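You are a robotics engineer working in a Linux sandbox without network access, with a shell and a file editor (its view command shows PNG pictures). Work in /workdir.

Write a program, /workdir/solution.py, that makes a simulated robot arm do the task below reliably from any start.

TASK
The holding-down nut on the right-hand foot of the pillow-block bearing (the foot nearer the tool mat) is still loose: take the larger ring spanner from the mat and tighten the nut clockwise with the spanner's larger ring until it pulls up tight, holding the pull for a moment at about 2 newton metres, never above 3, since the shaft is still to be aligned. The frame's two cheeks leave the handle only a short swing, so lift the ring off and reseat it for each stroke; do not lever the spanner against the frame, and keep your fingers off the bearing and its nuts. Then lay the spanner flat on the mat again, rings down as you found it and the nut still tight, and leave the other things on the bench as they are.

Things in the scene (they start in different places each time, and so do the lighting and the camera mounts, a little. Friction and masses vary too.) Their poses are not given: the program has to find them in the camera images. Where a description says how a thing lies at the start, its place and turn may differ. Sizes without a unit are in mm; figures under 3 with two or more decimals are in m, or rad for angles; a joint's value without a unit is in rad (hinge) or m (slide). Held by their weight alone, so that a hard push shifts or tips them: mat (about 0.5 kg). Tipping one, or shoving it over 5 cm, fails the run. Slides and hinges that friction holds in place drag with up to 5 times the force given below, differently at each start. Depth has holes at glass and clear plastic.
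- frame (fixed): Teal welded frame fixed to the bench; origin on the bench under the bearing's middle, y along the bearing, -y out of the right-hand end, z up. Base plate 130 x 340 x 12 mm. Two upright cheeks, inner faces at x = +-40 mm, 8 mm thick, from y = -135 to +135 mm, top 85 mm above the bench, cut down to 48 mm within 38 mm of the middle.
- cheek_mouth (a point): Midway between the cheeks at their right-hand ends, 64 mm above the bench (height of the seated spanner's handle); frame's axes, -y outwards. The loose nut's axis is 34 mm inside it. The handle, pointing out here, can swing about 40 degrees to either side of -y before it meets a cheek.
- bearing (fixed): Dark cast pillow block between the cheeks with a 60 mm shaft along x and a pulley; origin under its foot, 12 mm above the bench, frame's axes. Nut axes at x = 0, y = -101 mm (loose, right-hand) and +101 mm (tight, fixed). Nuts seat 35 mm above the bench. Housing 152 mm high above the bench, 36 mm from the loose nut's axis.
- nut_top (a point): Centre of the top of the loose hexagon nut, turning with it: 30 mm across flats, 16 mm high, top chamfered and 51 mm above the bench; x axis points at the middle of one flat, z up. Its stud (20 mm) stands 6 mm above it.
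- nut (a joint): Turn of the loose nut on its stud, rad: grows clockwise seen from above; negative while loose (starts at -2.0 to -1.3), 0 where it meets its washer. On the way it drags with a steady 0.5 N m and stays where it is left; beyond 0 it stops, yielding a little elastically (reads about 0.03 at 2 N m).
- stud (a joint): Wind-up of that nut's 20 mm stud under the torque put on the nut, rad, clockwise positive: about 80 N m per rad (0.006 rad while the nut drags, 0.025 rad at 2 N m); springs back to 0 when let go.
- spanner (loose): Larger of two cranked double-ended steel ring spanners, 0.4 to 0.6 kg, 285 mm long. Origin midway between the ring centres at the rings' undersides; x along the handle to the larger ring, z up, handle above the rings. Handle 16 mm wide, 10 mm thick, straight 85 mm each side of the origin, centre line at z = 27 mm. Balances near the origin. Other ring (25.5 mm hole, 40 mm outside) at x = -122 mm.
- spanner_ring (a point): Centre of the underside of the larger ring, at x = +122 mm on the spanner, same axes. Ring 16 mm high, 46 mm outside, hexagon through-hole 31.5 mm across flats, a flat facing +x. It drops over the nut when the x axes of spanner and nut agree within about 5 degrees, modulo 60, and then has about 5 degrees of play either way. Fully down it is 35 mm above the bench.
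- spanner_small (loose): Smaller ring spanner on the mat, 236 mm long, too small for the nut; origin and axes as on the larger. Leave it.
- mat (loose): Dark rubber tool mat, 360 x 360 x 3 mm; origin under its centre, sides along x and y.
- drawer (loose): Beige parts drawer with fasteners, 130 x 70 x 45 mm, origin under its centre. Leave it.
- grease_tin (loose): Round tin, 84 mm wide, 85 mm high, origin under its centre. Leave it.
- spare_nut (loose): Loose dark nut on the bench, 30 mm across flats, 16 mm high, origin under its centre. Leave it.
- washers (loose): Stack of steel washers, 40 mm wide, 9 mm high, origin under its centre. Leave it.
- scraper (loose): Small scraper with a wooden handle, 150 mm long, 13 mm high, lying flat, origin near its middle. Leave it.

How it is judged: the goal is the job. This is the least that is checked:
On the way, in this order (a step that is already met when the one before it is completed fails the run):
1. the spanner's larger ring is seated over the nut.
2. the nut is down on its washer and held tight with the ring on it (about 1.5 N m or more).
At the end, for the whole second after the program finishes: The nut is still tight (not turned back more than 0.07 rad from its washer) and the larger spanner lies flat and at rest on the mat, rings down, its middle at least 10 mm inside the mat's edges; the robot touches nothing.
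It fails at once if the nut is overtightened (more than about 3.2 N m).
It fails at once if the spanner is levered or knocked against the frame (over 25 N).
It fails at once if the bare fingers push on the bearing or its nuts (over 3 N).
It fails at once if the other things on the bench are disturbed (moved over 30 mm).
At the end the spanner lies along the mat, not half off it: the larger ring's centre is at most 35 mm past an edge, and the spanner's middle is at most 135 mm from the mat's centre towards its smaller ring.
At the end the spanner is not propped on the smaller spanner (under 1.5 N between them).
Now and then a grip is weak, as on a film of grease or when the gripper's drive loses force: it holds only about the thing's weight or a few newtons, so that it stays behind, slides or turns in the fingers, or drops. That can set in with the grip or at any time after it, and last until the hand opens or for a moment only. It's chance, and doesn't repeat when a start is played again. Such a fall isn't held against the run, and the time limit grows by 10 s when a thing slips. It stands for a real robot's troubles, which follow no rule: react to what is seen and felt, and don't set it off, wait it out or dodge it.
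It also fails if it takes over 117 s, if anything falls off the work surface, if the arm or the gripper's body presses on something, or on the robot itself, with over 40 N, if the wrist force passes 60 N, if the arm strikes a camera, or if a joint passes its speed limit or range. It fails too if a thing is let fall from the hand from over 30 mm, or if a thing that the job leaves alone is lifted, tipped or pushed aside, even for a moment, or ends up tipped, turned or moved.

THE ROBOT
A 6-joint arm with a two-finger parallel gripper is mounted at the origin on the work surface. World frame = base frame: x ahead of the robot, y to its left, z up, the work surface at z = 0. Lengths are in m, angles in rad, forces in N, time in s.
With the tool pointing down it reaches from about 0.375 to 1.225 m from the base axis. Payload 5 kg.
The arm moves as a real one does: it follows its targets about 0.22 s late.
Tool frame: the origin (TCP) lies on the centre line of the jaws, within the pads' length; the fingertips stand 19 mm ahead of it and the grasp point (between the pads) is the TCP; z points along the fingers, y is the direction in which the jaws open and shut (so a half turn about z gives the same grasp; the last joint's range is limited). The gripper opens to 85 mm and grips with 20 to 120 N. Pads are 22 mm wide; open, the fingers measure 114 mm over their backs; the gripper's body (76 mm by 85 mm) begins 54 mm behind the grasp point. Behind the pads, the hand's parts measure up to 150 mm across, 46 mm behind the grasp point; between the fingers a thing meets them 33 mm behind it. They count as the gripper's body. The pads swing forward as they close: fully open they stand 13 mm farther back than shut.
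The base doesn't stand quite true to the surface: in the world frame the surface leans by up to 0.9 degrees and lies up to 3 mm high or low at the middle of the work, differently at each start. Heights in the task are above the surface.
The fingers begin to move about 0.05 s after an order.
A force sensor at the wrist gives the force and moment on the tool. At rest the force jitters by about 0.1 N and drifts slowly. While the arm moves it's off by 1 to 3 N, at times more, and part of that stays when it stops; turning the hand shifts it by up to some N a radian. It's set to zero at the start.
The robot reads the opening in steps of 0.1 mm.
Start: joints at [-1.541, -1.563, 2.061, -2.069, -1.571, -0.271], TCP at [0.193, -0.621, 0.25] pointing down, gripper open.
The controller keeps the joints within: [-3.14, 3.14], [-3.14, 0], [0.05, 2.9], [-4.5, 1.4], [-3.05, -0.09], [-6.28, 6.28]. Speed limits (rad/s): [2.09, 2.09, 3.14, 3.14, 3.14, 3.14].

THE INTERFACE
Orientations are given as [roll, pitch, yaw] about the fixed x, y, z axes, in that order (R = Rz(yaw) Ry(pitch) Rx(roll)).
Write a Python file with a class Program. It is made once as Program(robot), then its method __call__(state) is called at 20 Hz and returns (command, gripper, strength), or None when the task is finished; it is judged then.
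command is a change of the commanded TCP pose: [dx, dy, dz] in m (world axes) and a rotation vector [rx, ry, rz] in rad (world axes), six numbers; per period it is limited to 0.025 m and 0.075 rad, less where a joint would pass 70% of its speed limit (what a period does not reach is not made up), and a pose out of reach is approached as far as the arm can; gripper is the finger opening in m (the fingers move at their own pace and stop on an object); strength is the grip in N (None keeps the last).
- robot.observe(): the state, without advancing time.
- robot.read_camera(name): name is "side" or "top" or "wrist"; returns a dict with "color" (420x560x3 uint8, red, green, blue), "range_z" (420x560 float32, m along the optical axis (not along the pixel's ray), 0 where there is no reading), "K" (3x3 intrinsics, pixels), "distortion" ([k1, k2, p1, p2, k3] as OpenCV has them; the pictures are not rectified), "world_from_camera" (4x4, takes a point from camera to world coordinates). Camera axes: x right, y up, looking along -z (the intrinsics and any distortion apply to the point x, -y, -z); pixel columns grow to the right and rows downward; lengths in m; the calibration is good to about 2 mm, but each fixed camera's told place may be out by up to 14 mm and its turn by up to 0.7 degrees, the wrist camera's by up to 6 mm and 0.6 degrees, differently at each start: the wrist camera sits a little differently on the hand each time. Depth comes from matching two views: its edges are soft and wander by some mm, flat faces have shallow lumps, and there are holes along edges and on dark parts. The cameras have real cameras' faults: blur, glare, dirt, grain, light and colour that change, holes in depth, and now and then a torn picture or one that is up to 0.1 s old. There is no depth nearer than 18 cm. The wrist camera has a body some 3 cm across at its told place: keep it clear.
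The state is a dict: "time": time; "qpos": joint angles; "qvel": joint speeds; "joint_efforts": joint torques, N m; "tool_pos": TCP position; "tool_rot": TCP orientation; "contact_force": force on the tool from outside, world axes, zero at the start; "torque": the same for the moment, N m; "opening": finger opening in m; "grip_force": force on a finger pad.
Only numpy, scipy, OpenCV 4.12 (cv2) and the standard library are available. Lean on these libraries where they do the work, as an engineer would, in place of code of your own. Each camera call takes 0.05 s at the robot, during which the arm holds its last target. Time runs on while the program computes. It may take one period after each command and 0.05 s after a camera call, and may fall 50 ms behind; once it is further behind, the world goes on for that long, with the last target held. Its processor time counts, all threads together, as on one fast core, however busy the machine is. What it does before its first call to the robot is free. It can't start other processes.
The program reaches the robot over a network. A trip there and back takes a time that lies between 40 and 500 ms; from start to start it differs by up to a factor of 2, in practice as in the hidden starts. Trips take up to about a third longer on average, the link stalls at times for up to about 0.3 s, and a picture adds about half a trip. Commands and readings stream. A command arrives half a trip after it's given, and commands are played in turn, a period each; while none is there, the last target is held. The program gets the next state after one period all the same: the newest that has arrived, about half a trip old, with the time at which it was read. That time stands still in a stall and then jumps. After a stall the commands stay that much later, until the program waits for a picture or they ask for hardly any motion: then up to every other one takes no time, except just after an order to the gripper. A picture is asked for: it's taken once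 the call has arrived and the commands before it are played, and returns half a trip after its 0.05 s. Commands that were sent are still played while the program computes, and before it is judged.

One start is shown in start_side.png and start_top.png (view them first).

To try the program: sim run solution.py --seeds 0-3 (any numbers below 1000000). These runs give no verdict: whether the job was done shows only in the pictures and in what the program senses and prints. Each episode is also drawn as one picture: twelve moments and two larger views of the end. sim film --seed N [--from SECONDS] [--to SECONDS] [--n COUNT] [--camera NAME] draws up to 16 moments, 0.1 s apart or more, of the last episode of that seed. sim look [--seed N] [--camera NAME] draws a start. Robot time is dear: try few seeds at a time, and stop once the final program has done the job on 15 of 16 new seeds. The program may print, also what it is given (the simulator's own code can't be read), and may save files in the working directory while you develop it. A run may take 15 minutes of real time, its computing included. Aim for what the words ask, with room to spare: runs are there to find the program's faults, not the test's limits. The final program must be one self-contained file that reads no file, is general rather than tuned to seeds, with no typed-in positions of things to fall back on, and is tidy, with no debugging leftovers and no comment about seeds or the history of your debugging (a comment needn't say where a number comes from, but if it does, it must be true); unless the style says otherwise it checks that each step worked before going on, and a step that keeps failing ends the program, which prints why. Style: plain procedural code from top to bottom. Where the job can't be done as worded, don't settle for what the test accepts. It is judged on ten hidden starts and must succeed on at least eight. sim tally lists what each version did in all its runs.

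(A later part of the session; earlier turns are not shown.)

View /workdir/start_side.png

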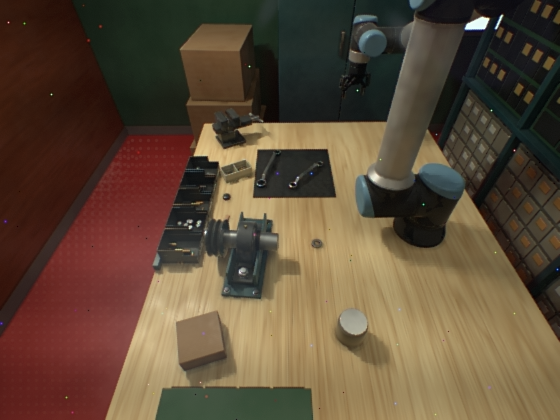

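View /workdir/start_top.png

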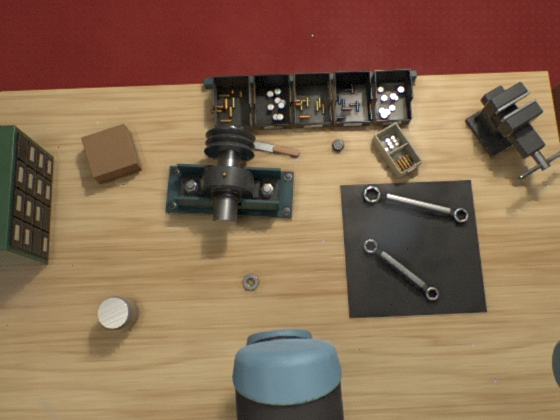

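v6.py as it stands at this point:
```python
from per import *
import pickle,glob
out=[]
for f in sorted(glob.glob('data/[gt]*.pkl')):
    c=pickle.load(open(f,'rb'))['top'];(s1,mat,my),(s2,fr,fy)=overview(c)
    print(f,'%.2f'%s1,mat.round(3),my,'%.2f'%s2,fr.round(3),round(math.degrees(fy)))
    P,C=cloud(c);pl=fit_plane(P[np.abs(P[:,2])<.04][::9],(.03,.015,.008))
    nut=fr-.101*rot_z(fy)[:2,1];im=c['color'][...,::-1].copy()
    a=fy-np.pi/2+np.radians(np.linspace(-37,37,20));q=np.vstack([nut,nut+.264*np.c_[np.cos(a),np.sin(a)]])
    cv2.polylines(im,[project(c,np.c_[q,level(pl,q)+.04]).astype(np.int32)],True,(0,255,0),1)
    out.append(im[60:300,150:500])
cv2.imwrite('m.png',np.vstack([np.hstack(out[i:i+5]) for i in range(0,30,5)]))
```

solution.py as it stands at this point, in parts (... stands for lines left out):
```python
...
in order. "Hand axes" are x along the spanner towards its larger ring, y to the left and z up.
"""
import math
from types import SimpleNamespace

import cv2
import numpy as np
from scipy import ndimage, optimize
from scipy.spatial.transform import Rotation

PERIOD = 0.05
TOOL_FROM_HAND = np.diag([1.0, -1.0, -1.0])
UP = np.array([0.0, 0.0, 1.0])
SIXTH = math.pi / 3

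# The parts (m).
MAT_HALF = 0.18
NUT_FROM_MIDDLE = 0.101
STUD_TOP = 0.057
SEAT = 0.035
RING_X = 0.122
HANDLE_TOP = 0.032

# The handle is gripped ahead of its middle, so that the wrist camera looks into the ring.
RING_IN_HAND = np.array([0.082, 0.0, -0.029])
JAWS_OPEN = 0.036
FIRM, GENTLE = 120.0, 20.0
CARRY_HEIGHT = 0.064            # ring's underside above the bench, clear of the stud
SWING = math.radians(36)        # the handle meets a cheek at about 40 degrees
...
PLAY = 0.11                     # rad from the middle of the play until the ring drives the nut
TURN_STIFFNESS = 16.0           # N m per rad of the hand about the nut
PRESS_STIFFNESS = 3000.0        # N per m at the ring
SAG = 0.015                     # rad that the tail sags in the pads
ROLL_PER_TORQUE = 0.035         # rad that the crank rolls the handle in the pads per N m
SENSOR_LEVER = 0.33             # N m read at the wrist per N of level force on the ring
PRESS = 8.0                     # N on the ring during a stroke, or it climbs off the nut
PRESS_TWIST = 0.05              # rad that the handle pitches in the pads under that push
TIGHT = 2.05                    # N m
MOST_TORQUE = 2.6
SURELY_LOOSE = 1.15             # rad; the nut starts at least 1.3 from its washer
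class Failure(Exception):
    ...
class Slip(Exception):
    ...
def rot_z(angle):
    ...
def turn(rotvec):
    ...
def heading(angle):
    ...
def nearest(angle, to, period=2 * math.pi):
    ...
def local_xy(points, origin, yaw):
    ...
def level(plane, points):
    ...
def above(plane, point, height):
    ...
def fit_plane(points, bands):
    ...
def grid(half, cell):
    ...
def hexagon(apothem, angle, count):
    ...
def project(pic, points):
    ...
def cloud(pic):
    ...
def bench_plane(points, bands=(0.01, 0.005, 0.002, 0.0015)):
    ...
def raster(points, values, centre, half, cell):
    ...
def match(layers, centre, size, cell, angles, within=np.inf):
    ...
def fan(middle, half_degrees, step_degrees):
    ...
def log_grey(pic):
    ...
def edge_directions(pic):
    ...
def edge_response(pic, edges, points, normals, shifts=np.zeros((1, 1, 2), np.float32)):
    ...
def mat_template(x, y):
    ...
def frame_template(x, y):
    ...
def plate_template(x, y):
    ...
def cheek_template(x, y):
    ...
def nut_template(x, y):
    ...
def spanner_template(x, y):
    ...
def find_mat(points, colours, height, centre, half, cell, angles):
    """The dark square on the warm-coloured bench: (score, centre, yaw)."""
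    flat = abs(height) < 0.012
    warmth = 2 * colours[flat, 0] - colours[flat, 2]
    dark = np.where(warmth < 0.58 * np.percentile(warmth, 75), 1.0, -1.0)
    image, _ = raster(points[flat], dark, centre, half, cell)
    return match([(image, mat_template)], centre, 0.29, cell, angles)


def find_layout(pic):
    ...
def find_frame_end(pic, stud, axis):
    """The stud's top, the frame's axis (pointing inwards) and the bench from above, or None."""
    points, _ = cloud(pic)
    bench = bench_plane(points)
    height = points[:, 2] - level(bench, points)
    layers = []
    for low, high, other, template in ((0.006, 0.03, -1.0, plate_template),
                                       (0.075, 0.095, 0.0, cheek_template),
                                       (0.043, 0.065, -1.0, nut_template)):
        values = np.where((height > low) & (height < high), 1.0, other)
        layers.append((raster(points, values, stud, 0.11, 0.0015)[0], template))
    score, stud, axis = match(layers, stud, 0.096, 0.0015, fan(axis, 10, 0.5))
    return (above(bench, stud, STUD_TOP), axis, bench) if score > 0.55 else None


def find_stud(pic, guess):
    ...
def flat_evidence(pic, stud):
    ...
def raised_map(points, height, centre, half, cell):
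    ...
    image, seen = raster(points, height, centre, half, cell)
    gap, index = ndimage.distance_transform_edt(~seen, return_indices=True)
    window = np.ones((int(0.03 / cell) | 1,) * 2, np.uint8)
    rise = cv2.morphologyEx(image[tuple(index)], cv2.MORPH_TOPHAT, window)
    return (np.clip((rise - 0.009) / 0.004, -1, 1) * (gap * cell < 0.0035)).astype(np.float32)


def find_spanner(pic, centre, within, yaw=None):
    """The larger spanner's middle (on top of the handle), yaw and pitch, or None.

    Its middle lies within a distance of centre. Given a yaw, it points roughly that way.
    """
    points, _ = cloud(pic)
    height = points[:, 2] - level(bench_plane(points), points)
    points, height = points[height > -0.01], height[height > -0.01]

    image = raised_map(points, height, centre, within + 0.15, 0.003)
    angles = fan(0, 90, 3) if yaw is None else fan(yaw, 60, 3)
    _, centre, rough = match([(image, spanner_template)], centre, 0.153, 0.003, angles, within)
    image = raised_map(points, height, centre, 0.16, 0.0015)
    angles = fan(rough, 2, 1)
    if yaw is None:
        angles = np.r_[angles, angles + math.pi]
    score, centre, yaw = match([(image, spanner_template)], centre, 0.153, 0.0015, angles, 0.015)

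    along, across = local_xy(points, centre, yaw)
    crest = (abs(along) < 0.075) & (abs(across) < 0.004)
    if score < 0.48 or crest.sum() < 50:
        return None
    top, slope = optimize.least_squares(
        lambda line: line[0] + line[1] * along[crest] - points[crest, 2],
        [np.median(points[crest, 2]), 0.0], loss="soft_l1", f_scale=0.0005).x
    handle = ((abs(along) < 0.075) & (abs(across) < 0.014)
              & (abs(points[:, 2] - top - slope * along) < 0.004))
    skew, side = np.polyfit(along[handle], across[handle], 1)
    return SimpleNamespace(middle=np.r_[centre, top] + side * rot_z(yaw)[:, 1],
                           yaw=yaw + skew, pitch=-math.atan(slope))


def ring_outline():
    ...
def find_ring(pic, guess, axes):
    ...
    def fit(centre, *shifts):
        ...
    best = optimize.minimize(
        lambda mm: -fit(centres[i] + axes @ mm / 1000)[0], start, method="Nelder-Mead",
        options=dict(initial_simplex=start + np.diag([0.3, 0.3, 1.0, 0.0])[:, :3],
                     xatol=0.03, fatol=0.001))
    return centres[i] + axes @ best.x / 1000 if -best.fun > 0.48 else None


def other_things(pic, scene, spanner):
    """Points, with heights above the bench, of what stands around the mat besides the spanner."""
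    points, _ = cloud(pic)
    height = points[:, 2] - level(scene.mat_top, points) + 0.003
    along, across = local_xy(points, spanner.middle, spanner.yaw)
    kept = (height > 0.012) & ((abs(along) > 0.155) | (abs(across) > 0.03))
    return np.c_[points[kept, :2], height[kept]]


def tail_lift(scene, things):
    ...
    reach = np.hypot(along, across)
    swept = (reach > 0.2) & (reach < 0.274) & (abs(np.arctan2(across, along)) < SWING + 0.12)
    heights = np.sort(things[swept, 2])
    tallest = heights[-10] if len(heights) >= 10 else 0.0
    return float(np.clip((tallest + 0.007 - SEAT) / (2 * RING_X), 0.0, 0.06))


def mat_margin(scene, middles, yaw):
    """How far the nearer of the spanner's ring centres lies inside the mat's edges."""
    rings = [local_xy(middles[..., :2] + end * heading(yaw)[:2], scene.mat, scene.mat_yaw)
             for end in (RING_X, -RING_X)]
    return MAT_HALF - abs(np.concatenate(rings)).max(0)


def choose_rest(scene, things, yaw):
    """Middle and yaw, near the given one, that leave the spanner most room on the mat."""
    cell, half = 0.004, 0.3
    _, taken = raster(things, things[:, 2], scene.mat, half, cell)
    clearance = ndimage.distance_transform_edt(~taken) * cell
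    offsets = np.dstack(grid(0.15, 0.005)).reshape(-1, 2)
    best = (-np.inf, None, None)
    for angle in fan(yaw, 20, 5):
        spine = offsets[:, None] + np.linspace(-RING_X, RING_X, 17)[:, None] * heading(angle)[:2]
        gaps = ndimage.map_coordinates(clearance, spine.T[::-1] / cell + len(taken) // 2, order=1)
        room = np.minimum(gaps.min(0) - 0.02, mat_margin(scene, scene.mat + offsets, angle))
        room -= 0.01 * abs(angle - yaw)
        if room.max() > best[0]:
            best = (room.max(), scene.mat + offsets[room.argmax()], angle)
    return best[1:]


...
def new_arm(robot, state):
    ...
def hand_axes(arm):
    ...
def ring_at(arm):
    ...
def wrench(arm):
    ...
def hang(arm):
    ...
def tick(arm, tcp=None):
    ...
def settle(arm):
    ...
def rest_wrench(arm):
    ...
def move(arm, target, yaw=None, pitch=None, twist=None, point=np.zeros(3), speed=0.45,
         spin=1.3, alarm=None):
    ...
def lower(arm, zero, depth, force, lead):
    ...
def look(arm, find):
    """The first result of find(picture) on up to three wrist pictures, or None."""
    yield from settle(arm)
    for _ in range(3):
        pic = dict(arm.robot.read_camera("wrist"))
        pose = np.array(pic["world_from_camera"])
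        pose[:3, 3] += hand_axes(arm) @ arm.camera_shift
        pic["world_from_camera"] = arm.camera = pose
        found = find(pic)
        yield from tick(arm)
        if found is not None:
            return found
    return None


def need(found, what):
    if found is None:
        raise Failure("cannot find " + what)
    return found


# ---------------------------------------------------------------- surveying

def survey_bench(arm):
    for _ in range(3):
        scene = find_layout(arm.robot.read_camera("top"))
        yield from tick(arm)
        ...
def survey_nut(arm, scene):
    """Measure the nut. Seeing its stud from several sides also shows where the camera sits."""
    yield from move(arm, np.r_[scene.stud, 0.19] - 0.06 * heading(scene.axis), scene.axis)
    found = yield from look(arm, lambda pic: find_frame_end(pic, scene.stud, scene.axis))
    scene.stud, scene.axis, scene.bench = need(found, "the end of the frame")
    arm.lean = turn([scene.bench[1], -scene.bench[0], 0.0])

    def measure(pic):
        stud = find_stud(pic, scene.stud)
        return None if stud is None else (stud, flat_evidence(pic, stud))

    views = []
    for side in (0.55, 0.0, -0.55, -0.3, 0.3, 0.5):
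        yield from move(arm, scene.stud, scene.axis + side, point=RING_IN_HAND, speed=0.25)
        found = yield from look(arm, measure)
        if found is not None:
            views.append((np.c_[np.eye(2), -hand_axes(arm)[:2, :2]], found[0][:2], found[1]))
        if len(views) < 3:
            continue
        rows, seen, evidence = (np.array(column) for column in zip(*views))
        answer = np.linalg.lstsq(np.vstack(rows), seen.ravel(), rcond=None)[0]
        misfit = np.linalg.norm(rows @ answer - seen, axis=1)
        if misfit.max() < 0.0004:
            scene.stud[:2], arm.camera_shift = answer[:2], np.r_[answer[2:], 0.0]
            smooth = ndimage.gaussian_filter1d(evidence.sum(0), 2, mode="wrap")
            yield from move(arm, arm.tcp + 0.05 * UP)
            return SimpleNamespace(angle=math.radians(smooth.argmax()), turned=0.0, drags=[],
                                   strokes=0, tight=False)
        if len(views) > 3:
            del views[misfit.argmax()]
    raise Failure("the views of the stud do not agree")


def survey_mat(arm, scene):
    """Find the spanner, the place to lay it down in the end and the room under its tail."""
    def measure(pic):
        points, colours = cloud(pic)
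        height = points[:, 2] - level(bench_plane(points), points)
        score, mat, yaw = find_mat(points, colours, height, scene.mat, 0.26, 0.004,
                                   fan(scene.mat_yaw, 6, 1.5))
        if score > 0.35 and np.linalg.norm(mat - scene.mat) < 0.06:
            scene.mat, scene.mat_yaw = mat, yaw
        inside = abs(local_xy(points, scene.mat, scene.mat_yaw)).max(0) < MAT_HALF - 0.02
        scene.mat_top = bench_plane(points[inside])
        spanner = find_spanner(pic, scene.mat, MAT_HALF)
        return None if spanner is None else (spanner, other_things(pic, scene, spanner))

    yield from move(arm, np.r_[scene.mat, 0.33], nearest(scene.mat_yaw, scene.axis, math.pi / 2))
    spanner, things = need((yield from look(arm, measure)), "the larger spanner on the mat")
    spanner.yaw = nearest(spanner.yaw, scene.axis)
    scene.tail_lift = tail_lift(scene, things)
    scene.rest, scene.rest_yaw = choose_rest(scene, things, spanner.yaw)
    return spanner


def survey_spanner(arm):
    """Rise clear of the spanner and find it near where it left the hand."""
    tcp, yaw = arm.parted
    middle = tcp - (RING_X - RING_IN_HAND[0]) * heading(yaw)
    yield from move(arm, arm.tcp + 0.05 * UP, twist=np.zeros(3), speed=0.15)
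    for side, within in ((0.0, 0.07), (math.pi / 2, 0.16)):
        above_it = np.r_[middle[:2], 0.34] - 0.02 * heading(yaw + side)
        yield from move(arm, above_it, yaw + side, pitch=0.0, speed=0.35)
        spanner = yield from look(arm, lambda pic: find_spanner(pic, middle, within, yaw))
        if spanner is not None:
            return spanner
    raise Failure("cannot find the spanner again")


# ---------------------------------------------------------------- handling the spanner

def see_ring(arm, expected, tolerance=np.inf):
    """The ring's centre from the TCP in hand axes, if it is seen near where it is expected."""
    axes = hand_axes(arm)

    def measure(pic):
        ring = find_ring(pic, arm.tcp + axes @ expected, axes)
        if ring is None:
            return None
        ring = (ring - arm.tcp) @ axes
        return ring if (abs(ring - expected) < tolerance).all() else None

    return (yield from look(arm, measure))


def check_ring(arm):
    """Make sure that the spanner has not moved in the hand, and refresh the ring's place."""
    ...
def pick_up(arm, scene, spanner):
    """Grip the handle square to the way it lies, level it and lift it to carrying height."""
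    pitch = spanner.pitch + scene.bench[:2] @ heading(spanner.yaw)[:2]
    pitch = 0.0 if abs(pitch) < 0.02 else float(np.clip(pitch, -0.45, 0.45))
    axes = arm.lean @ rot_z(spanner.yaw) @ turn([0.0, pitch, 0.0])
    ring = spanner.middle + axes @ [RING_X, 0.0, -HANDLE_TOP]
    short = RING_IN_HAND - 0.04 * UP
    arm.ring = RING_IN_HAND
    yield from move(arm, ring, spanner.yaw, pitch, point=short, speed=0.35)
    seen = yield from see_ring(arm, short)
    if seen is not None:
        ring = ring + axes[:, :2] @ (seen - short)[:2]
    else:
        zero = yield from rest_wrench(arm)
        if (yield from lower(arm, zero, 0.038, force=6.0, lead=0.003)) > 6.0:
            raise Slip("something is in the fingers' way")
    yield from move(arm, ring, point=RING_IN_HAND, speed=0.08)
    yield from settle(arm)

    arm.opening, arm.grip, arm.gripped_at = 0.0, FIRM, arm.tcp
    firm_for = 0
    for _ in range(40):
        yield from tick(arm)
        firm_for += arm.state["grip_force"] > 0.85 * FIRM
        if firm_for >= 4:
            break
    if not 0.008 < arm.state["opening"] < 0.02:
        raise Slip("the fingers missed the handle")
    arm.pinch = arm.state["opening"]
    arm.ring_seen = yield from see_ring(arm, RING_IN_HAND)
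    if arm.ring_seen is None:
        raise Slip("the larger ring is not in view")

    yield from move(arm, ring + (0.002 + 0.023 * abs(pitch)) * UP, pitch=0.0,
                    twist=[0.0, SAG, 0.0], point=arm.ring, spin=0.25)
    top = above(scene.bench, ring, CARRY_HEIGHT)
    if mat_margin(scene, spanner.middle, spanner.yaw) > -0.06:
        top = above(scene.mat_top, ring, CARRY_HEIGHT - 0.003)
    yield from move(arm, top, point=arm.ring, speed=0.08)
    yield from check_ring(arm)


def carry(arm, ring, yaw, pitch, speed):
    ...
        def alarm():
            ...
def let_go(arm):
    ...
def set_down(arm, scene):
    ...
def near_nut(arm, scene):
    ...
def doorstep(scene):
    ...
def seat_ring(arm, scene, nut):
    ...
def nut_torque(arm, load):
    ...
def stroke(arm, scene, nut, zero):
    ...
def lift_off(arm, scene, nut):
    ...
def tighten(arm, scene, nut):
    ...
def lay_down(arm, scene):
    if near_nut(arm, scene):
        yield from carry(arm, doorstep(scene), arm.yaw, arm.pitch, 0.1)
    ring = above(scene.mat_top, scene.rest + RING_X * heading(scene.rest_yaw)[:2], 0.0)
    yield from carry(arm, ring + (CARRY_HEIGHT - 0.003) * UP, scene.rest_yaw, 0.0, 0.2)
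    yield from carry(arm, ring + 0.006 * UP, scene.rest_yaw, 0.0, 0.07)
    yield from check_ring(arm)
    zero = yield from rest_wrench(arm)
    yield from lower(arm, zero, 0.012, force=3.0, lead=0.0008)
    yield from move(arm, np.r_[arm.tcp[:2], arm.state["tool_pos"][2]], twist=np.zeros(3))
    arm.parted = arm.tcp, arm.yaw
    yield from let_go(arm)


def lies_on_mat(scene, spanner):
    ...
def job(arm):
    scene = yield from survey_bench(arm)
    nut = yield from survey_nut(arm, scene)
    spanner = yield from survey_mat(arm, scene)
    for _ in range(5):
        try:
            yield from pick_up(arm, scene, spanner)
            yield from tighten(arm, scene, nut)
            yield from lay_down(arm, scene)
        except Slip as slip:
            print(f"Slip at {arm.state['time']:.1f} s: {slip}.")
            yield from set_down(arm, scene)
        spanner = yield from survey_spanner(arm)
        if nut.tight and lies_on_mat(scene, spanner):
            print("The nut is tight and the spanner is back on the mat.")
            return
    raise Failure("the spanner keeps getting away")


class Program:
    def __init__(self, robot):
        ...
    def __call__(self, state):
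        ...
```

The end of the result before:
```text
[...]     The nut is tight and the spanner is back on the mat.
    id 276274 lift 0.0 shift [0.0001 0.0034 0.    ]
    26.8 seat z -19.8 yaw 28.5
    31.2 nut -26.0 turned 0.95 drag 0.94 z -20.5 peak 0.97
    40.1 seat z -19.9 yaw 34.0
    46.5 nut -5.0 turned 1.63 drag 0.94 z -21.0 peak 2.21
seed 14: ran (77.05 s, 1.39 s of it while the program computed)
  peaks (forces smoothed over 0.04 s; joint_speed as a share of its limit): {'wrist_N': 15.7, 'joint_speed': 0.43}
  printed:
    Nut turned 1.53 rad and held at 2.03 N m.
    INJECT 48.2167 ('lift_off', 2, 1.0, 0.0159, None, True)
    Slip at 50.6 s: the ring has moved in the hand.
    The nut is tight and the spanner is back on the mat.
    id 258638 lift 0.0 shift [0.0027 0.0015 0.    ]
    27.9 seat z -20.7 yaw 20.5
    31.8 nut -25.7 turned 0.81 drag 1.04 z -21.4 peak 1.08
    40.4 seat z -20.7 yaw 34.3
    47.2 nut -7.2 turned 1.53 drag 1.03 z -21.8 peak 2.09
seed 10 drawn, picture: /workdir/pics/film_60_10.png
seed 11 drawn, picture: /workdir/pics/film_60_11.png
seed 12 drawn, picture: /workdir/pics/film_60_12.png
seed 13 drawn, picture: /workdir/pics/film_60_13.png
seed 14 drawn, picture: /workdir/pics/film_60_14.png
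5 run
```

```bash
cd /workdir; sed -n '/set_down/,$p' data/r276274.txt; sim film --seed 13 --from 50.5 --to 80 --n 16 --camera wrist; grep -h "plate_t" data/r*.txt | cut -d' ' -f4 | sort | head -3;  grep -h -A3 "survey_mat" data/r*.txt | grep -E "match (mat|spa)" | cut -d' ' -f3,4 | sort | awk '{a[$1]=a[$1]" "$2} END{for(k in a)print k,a[k]}'
```

View /workdir/pics/part_7_13.png

```text
52.0 > set_down
52.8 > survey_spanner
54.8 match spanner_template 0.46 [ 0.4859 -0.2641] 75.5
54.8 match spanner_template 0.51 [ 0.4904 -0.2506] 74.5
54.8 spanner namespace(middle=array([ 0.4883, -0.25  ,  0.0362]), yaw=np.float64(1.3146294449697637), pitch=0.005578244535719761)
55.3 > pick_up
57.1 ring 0.37 None
57.5 ring 0.38 None
57.9 ring 0.38 None
65.1 ring 0.31 None
65.5 ring 0.27 None
66.0 ring 0.31 None
66.3 > set_down
67.0 > survey_spanner
69.2 match spanner_template 0.89 [ 0.4943 -0.232 ] 75.3
69.2 match spanner_template 0.90 [ 0.4958 -0.232 ] 75.3
69.2 spanner namespace(middle=array([ 0.4946, -0.2317,  0.0357]), yaw=np.float64(1.3064894178682054), pitch=0.0015897982517048363)
69.7 > pick_up
71.5 ring 0.65 [ 81.4   2.5 -76.2]
73.3 ring 0.63 [ 81.6   0.4 -34.8]
75.7 ring 0.70 [ 81.4   1.1 -31.5]
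76.1 > lay_down
76.1 > carry
77.2 > carry
78.8 ring 0.82 [ 81.8   1.  -33.2]
82.5 > survey_spanner
84.8 match spanner_template 0.86 [ 0.4091 -0.3526] 70.7
84.8 match spanner_template 0.89 [ 0.4091 -0.3526] 70.7
84.8 spanner namespace(middle=array([ 0.4076, -0.3521,  0.0372]), yaw=np.float64(1.2351562817679604), pitch=-0.005682267074468232)
picture: /workdir/pics/part_7_13.png
0.84
0.85
0.86
mat_template  0.07 0.68 0.68 0.72 0.73 0.75 0.75 0.76 0.77 0.78 0.78 0.78 0.79 0.79 0.80 0.80
spanner_template  0.58 0.60 0.62 0.64 0.65 0.65 0.66 0.66 0.67 0.67 0.67 0.75 0.75 0.76 0.77 0.78 0.79 0.83 0.83 0.83 0.85 0.86 0.86 0.87 0.87 0.87 0.88 0.88 0.89 0.89 0.90 0.90
```

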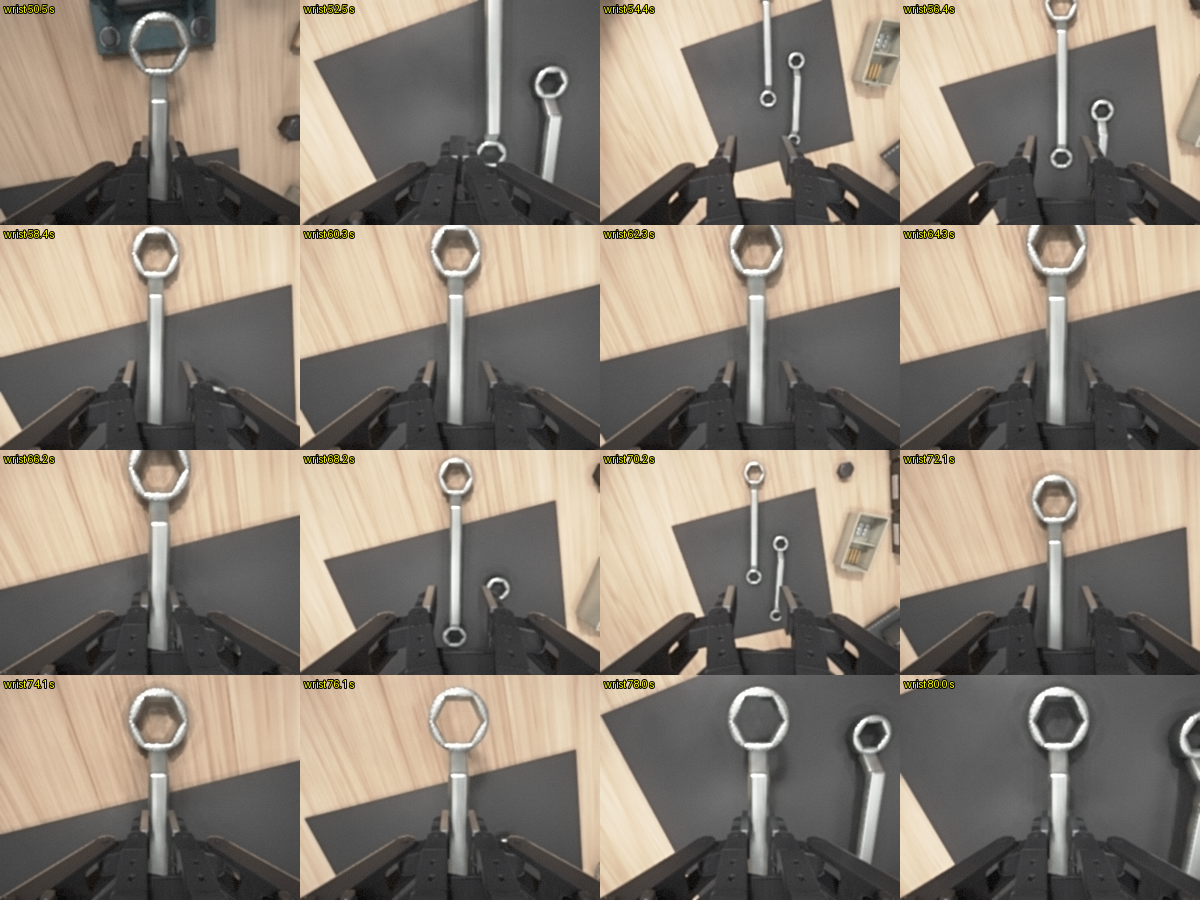

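```bash
cd /workdir; cat > v19.py <<'E'
import solution;from solution import *
import pickle,glob
m=solution.match;last=[]
def mm(*a):r=m(*a);last.append(r[0]);return r
solution.match=mm;ims=[]
for f in sorted(glob.glob('data/r*.pkl')):
    D=pickle.load(open(f,'rb'));sc=D['scene'];c=dict([c for n,c in D['pics'] if n.startswith('survey_mat')][0])
    P,C=cloud(c);h=P[:,2]-level(bench_plane(P),P);ms=find_mat(P,C,h,sc.mat,.26,.004,fan(0,6,1.5))[0]
    w=(2*C[:,0]-C[:,2])[abs(h)<.012]
    sp=find_spanner(c,sc.mat,.18);s=last[-1]
    a,b=local_xy(P,sp.middle,sp.yaw);v,u=np.nonzero(c['range_z']>0);k=(abs(a)<.16)&(abs(b)<.03);z=c['range_z'].copy();z[v[k],u[k]]=0;c['range_z']=z
    find_spanner(c,sc.mat,.18);print(f,'mat %.2f big %.2f small %.2f'%(ms,s,last[-1]),np.percentile(w,[10,25,50,75,90]))
    ims.append(cv2.resize(c['color'][...,::-1],(420,315)))
cv2.imwrite('m.png',np.vstack([np.hstack(ims[i:i+4]) for i in range(0,16,4)]))
E
python3 v19.py
```

View /workdir/m.png

```text
data/r209165.pkl mat 0.78 big 0.88 small 0.61 [ 66.  80. 268. 276. 282.]
data/r228961.pkl mat 0.76 big 0.88 small 0.49 [ 94. 108. 286. 302. 307.]
data/r230724.pkl mat 0.72 big 0.86 small 0.56 [ 73.  86. 258. 295. 304.]
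data/r237163.pkl mat 0.79 big 0.66 small 0.53 [ 94. 105. 295. 307. 311.]
data/r238955.pkl mat 0.80 big 0.86 small 0.52 [ 79.  91. 272. 295. 300.]
data/r244340.pkl mat 0.76 big 0.67 small 0.57 [ 93. 105. 259. 313. 319.]
data/r246841.pkl mat 0.79 big 0.76 small 0.58 [ 88. 105. 261. 296. 302.]
data/r246858.pkl mat 0.07 big 0.59 small 0.55 [165. 182. 257. 268. 282.]
data/r247241.pkl mat 0.69 big 0.65 small 0.59 [ 93. 102. 261. 299. 305.]
data/r247916.pkl mat 0.78 big 0.67 small 0.53 [ 91. 101. 296. 307. 311.]
data/r251206.pkl mat 0.77 big 0.88 small 0.49 [ 74.  84. 283. 303. 310.]
data/r258638.pkl mat 0.68 big 0.90 small 0.52 [ 95. 124. 280. 300. 305.]
data/r260945.pkl mat 0.80 big 0.88 small 0.51 [ 79.  98. 223. 285. 302.]
data/r266497.pkl mat 0.75 big 0.89 small 0.51 [ 72.  82. 261. 298. 306.]
data/r273871.pkl mat 0.78 big 0.76 small 0.54 [ 94. 101. 242. 291. 304.]
data/r276274.pkl mat 0.73 big 0.89 small 0.59 [ 96. 102. 299. 308. 312.]
```

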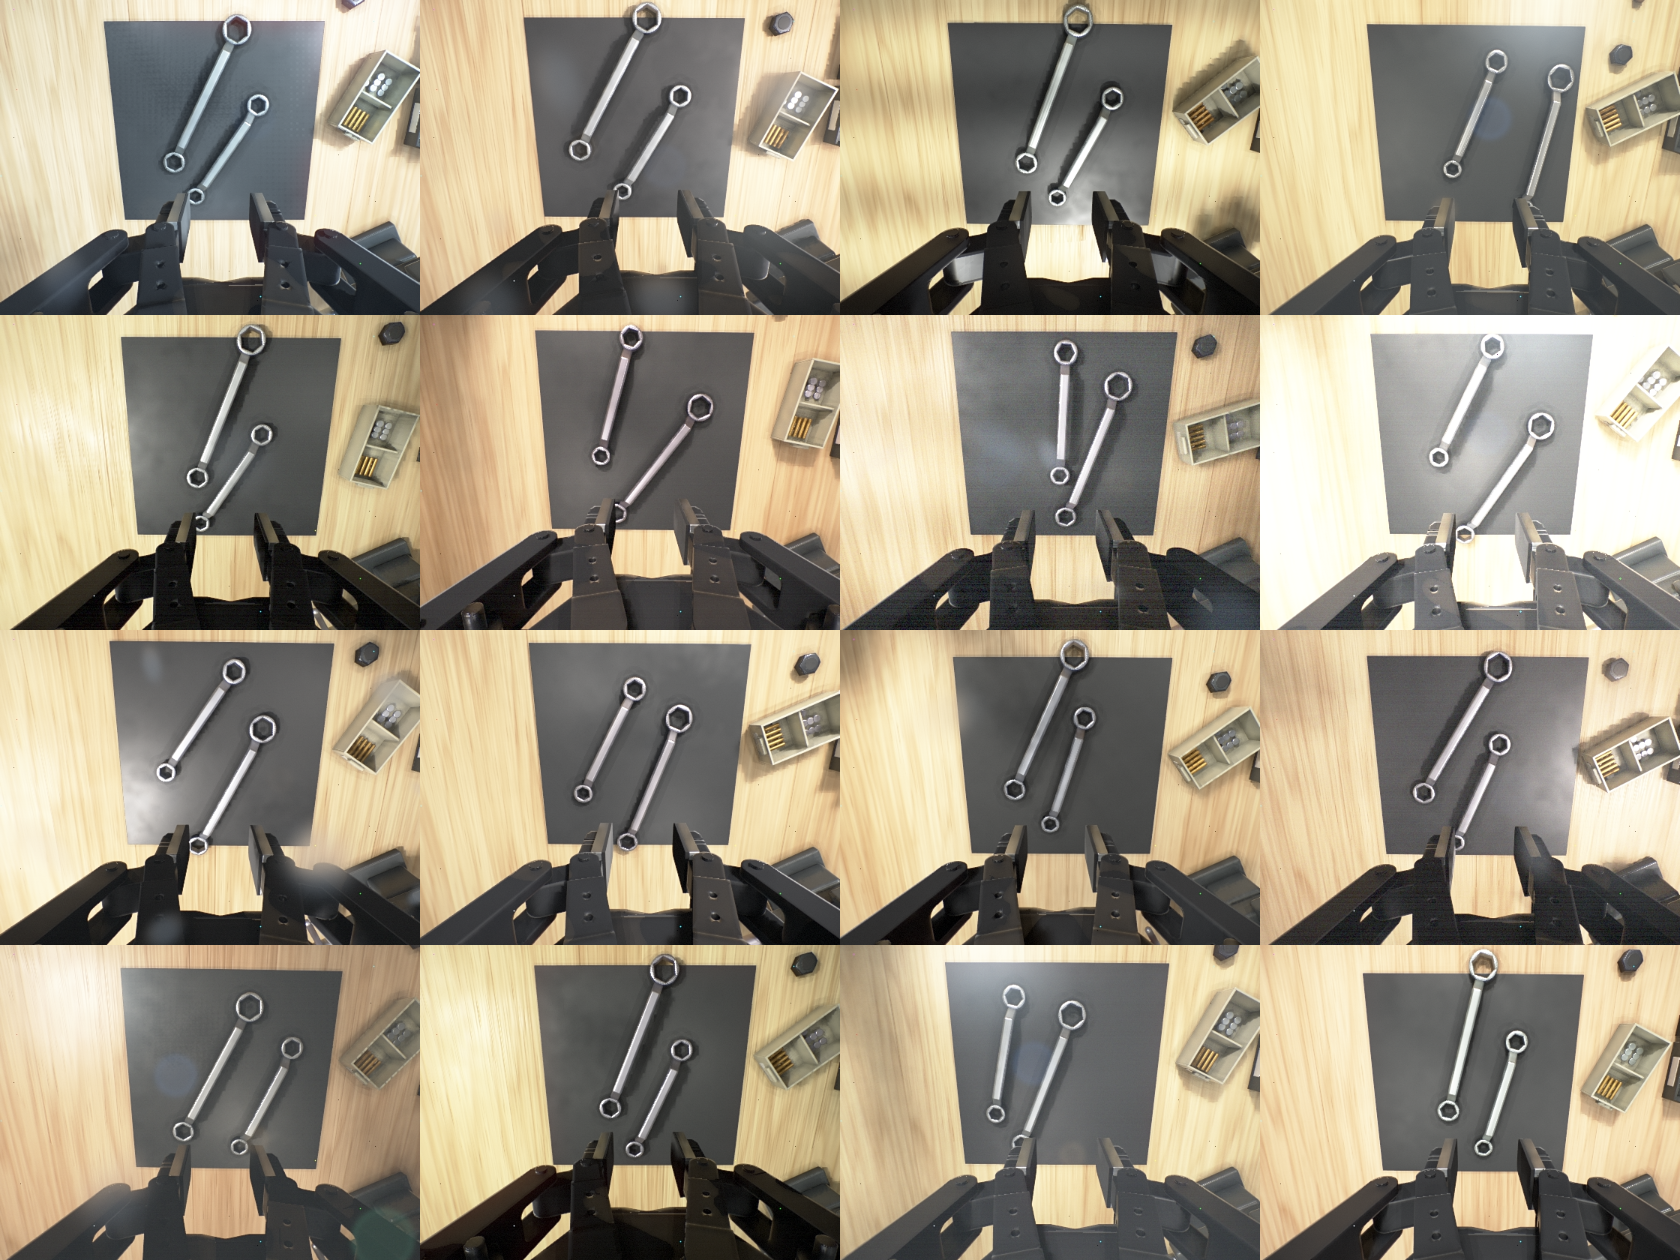

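```bash
cd /workdir; python3 - <<'E'
s=open('solution.py').read()
def rep(a,b):
    global s
    assert s.count(a)==1,a
    s=s.replace(a,b)
rep("warmth < 0.58 * np.percentile(warmth, 75)","warmth < np.percentile(warmth, [3, 75]) @ [0.45, 0.55]")
rep("from scipy import ndimage, optimize\n","from scipy import ndimage, optimize\nfrom scipy.spatial import cKDTree\n")
rep('''def find_spanner(pic, centre, within, yaw=None):
    """The larger spanner's middle (on top of the handle), yaw and pitch, or None.

    Its middle lies within a distance of centre. Given a yaw, it points roughly that way.
    """
    points, _ = cloud(pic)
''','''def find_spanner(points, centre, within, least_score, yaw=None):
    """The larger spanner's middle (on top of the handle), yaw and pitch, or None.

    Its middle lies within a distance of centre. Given a yaw, it points roughly that way.
    """
''')
rep("score < 0.48 or","score < least_score or")
i=s.index("def other_things(");j=s.index("def mat_margin(")
s=s[:i]+'''def other_things(points, scene, spanner):
    """The points of whatever stands on and around the mat besides the spanner."""
    along, across = local_xy(points, spanner.middle, spanner.yaw)
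    standing = points[:, 2] > level(scene.mat_top, points) + 0.009
    return points[standing & ((abs(along) > 0.155) | (abs(across) > 0.03))]


def tail_lift(scene):
    """Pitch at which the seated spanner's tail swings clear over the things in its way."""
    along, across = local_xy(scene.things, scene.stud, scene.axis + math.pi)
    reach = np.hypot(along, across)
    swept = scene.things[(reach > 0.2) & (reach < 0.274)
                         & (abs(np.arctan2(across, along)) < SWING + 0.12)]
    heights = np.sort(swept[:, 2] - level(scene.mat_top, swept) + MAT_THICKNESS)
    tallest = heights[-10] if len(heights) >= 10 else 0.0
    return float(np.clip((tallest + 0.007 - SEAT) / (2 * RING_X), 0.0, 0.06))


'''+s[j:]
rep("MAT_HALF = 0.18\n","MAT_HALF = 0.18\nMAT_THICKNESS = 0.003\n")
s=s.replace("CARRY_HEIGHT - 0.003","CARRY_HEIGHT - MAT_THICKNESS")
rep("def choose_rest(scene, things, yaw):","def choose_rest(scene, yaw):")
rep("raster(things, things[:, 2], scene.mat","raster(scene.things, scene.things[:, 2], scene.mat")
i=s.index("def survey_mat(");j=s.index("# ---------------------------------------------------------------- handling")
s=s[:i]+'''def survey_mat(arm, scene):
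    """Find the spanner, the place to lay it down in the end and the room under its tail."""
    yaw = nearest(scene.mat_yaw, scene.axis, math.pi / 2)
    views = []
    # The fingers hide a part of every picture, so it takes two or more to see the whole mat.
    for offset in ([0.04, 0.0], [-0.07, 0.0], [-0.02, 0.08], [-0.02, -0.08]):
        yield from move(arm, np.r_[scene.mat + rot_z(yaw)[:2, :2] @ offset, 0.32], yaw)
        views.append((yield from look(arm, cloud)))
        if len(views) < 2:
            continue
        points, colours = (np.vstack(part) for part in zip(*views))
        spanner = find_spanner(points, scene.mat, MAT_HALF, 0.68)
        if spanner is not None:
            break
    need(spanner, "the larger spanner on the mat").yaw = nearest(spanner.yaw, scene.axis)

    height = points[:, 2] - level(bench_plane(points), points)
    score, mat, mat_yaw = find_mat(points, colours, height, scene.mat, 0.26, 0.004,
                                   fan(scene.mat_yaw, 6, 1.5))
    if score > 0.4 and np.linalg.norm(mat - scene.mat) < 0.06:
        scene.mat, scene.mat_yaw = mat, mat_yaw
    inside = abs(local_xy(points, scene.mat, scene.mat_yaw)).max(0) < MAT_HALF - 0.02
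    scene.mat_top = bench_plane(points[inside])
    scene.things = other_things(points, scene, spanner)
    scene.tail_lift = tail_lift(scene)
    scene.rest, scene.rest_yaw = choose_rest(scene, spanner.yaw)
    return spanner


def survey_spanner(arm, scene):
    """Rise clear of the spanner and find it near where it left the hand."""
    tcp, yaw = arm.parted
    middle = tcp - (RING_X - RING_IN_HAND[0]) * heading(yaw)

    def measure(pic):
        points, _ = cloud(pic)
        gap, _ = cKDTree(scene.things).query(points, distance_upper_bound=0.006)
        return find_spanner(points[np.isinf(gap)], middle, within, 0.55, yaw)

    yield from move(arm, arm.tcp + 0.05 * UP, twist=np.zeros(3), speed=0.15)
    for height, within in ((0.34, 0.12), (0.47, 0.18)):
        yield from move(arm, np.r_[middle[:2], height] - 0.02 * heading(yaw), yaw, 0.0, speed=0.35)
        spanner = yield from look(arm, measure)
        if spanner is not None:
            return spanner
    raise Failure("cannot find the spanner again")


'''+s[j:]
rep('''    need(spanner, "the larger spanner on the mat").yaw = nearest(spanner.yaw, scene.axis)
''','''    else:
        raise Failure("cannot find the larger spanner on the mat")
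    spanner.yaw = nearest(spanner.yaw, scene.axis)
''')
rep('''def need(found, what):
    if found is None:
        raise Failure("cannot find " + what)
    return found


''','')
rep('''    scene.stud, scene.axis, scene.bench = need(found, "the end of the frame")
''','''    if found is None:
        raise Failure("cannot find the end of the frame")
    scene.stud, scene.axis, scene.bench = found
''')
rep("survey_spanner(arm)\n","survey_spanner(arm, scene)\n")
rep("pic[\"world_from_camera\"] = arm.camera = pose","pic[\"world_from_camera\"] = pose")
rep("if score > 0.55 else None","if score > 0.62 else None")
open('solution.py','w').write(s)
E
cat > v20.py <<'E'
import solution;from solution import *
import pickle,glob
m=solution.match;last=[]
def mm(*a):r=m(*a);last.append(r[0]);return r
solution.match=mm
for f in sorted(glob.glob('data/[gt]*.pkl')):
    s=find_layout(pickle.load(open(f,'rb'))['top']);print('%.2f/%.2f'%tuple(last[-2:]),s.mat.round(2),end='; ')
for f in sorted(glob.glob('data/r*.pkl')):
    D=pickle.load(open(f,'rb'));sc=D['scene'];c=dict([c for n,c in D['pics'] if n.startswith('survey_mat')][0])
    P,C=cloud(c);h=P[:,2]-level(bench_plane(P),P);ms=find_mat(P,C,h,sc.mat,.26,.004,fan(0,6,1.5));print('%.2f'%ms[0],((ms[1]-sc.mat)*1e3).round(),end=' ')
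E
python3 v20.py; . mk.sh; mk "{276274:('lay_down',1,1.9,.02,.4,False),270448:('lay_down',1,2.9,.0159,None,True),224264:('stroke',1,1.5,.02,.3,False)}"; sim run inj.py --seeds 13;sim run inj.py --seeds 15-16; sim run inj.py --seeds 0; for k in 276274 270448 224264 246858; do grep -h "match spanner" data/r$k.txt | cut -d' ' -f4 | tr '\n' ' '; echo; done
```

```text
0.93/0.75 [ 0.48 -0.35]; 0.90/0.74 [ 0.47 -0.36]; 0.78/0.76 [ 0.47 -0.36]; 0.87/0.78 [ 0.47 -0.36]; 0.85/0.71 [ 0.46 -0.34]; 0.88/0.76 [ 0.47 -0.35]; 0.91/0.78 [ 0.48 -0.36]; 0.85/0.73 [ 0.47 -0.34]; 0.91/0.78 [ 0.47 -0.34]; 0.87/0.78 [ 0.46 -0.37]; 0.84/0.76 [ 0.47 -0.37]; 0.91/0.79 [ 0.48 -0.36]; 0.91/0.69 [ 0.47 -0.34]; 0.79/0.80 [ 0.46 -0.34]; 0.91/0.76 [ 0.46 -0.36]; 0.91/0.76 [ 0.47 -0.36]; 0.91/0.74 [ 0.46 -0.35]; 0.93/0.75 [ 0.47 -0.36]; 0.90/0.71 [ 0.47 -0.36]; 0.90/0.79 [ 0.46 -0.36]; 0.85/0.79 [ 0.47 -0.35]; 0.84/0.75 [ 0.49 -0.34]; 0.93/0.74 [ 0.48 -0.34]; 0.90/0.75 [ 0.48 -0.34]; 0.93/0.77 [ 0.46 -0.35]; 0.92/0.75 [ 0.48 -0.36]; 0.75/0.66 [ 0.48 -0.35]; 0.93/0.77 [ 0.48 -0.35]; 0.89/0.75 [ 0.49 -0.34]; 0.88/0.76 [ 0.48 -0.35]; 0.78 [0. 0.] 0.76 [4. 4.] 0.73 [0. 4.] 0.79 [ 0. -4.] 0.80 [ 4. -4.] 0.76 [0. 4.] 0.79 [4. 0.] 0.78 [0. 0.] 0.74 [ 0. -4.] 0.77 [0. 0.] 0.77 [-4. -4.] 0.74 [ 0. -4.] 0.80 [ 0. -4.] 0.75 [0. 0.] 0.78 [0. 0.] 0.73 [4. 0.] seed 13: ran (75.06 s, 1.02 s of it while the program computed)
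  peaks (forces smoothed over 0.04 s; joint_speed as a share of its limit): {'wrist_N': 16.04, 'joint_speed': 0.46}
  printed:
    Nut turned 1.68 rad and held at 1.96 N m.
    INJECT 53.4083 ('lay_down', 1, 1.9, 0.02, 0.4, False)
    Slip at 53.7 s: the grip gave way.
    The nut is tight and the spanner is back on the mat.
    id 276274 lift 0.0 shift [0.0001 0.0034 0.    ]
    27.9 seat z -19.8 yaw 28.5
    32.4 nut -25.9 turned 0.95 drag 0.96 z -20.5 peak 0.99
    41.3 seat z -20.0 yaw 34.1
    48.9 nut -7.5 turned 1.68 drag 0.96 z -20.7 peak 2.22
seed 13 drawn, picture: /workdir/pics/film_61_13.png
1 run
seed 15: ran (106.73 s, 1.12 s of it while the program computed)
  peaks (forces smoothed over 0.04 s; joint_speed as a share of its limit): {'wrist_N': 16.68, 'joint_speed': 0.47}
  printed:
    The ring caught on top of the nut; trying again.
    The ring caught on top of the nut; trying again.
    The ring caught on top of the nut; trying again.
    The ring caught on top of the nut; trying again.
    Nut turned 1.92 rad and held at 2.08 N m.
    INJECT 93.6333 ('lay_down', 1, 2.9, 0.0159, None, True)
    Slip at 96.3 s: the ring has moved in the hand.
    The nut is tight and the spanner is back on the mat.
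    id 270448 lift 0.0 shift [-0.0003 -0.0052  0.    ]
    51.4 seat z -22.1 yaw -15.0
    53.1 nut -26.0 turned 0.19 drag 0.93 z -22.9 peak 0.96
    63.1 seat z -21.9 yaw 34.0
    69.2 nut -25.9 turned 1.24 drag 1.01 z -23.0 peak 1.07
    79.3 seat z -22.0 yaw 34.1
    87.7 nut -5.2 turned 1.92 drag 1.01 z -23.4 peak 2.24
seed 16: ran (94.22 s, 1.72 s of it while the program computed)
  peaks (forces smoothed over 0.04 s; joint_speed as a share of its limit): {'wrist_N': 15.56, 'joint_speed': 0.45}
  printed:
    Slip at 21.3 s: the ring has moved in the hand.
    Slip at 37.0 s: the ring has moved in the hand.
    Slip at 53.1 s: the ring has moved in the hand.
    Slip at 68.6 s: the ring has moved in the hand.
    Slip at 84.4 s: the ring has moved in the hand.
    Stopped: the spanner keeps getting away.
    id 224264 lift 0.0 shift [ 0.0035 -0.0005  0.    ]
seed 15 drawn, picture: /workdir/pics/film_63_15.png
seed 16 drawn, picture: /workdir/pics/film_63_16.png
2 run
seed 0: ran (70.95 s, 1.22 s of it while the program computed)
  peaks (forces smoothed over 0.04 s; joint_speed as a share of its limit): {'wrist_N': 16.24, 'joint_speed': 0.5}
  printed:
    Nut turned 1.54 rad and held at 2.23 N m.
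    The nut is tight and the spanner is back on the mat.
    id 246858 lift 0.03576043877192849 shift [0.0034 0.0017 0.    ]
    31.3 seat z -21.9 yaw 23.5
    36.2 nut -25.4 turned 0.85 drag 1.09 z -22.6 peak 1.12
    45.9 seat z -22.2 yaw 34.6
    54.2 nut -4.5 turned 1.54 drag 1.09 z -23.7 peak 2.34
seed 0 drawn, picture: /workdir/pics/film_64_0.png
1 run
0.87 0.91 0.83 0.84 0.88 0.89 
0.79 0.91 0.89 0.89 
0.81 0.92 0.91 0.91 0.86 0.91 0.90 0.90 0.89 0.91 0.90 0.91 
0.85 0.83 0.90 0.90
```

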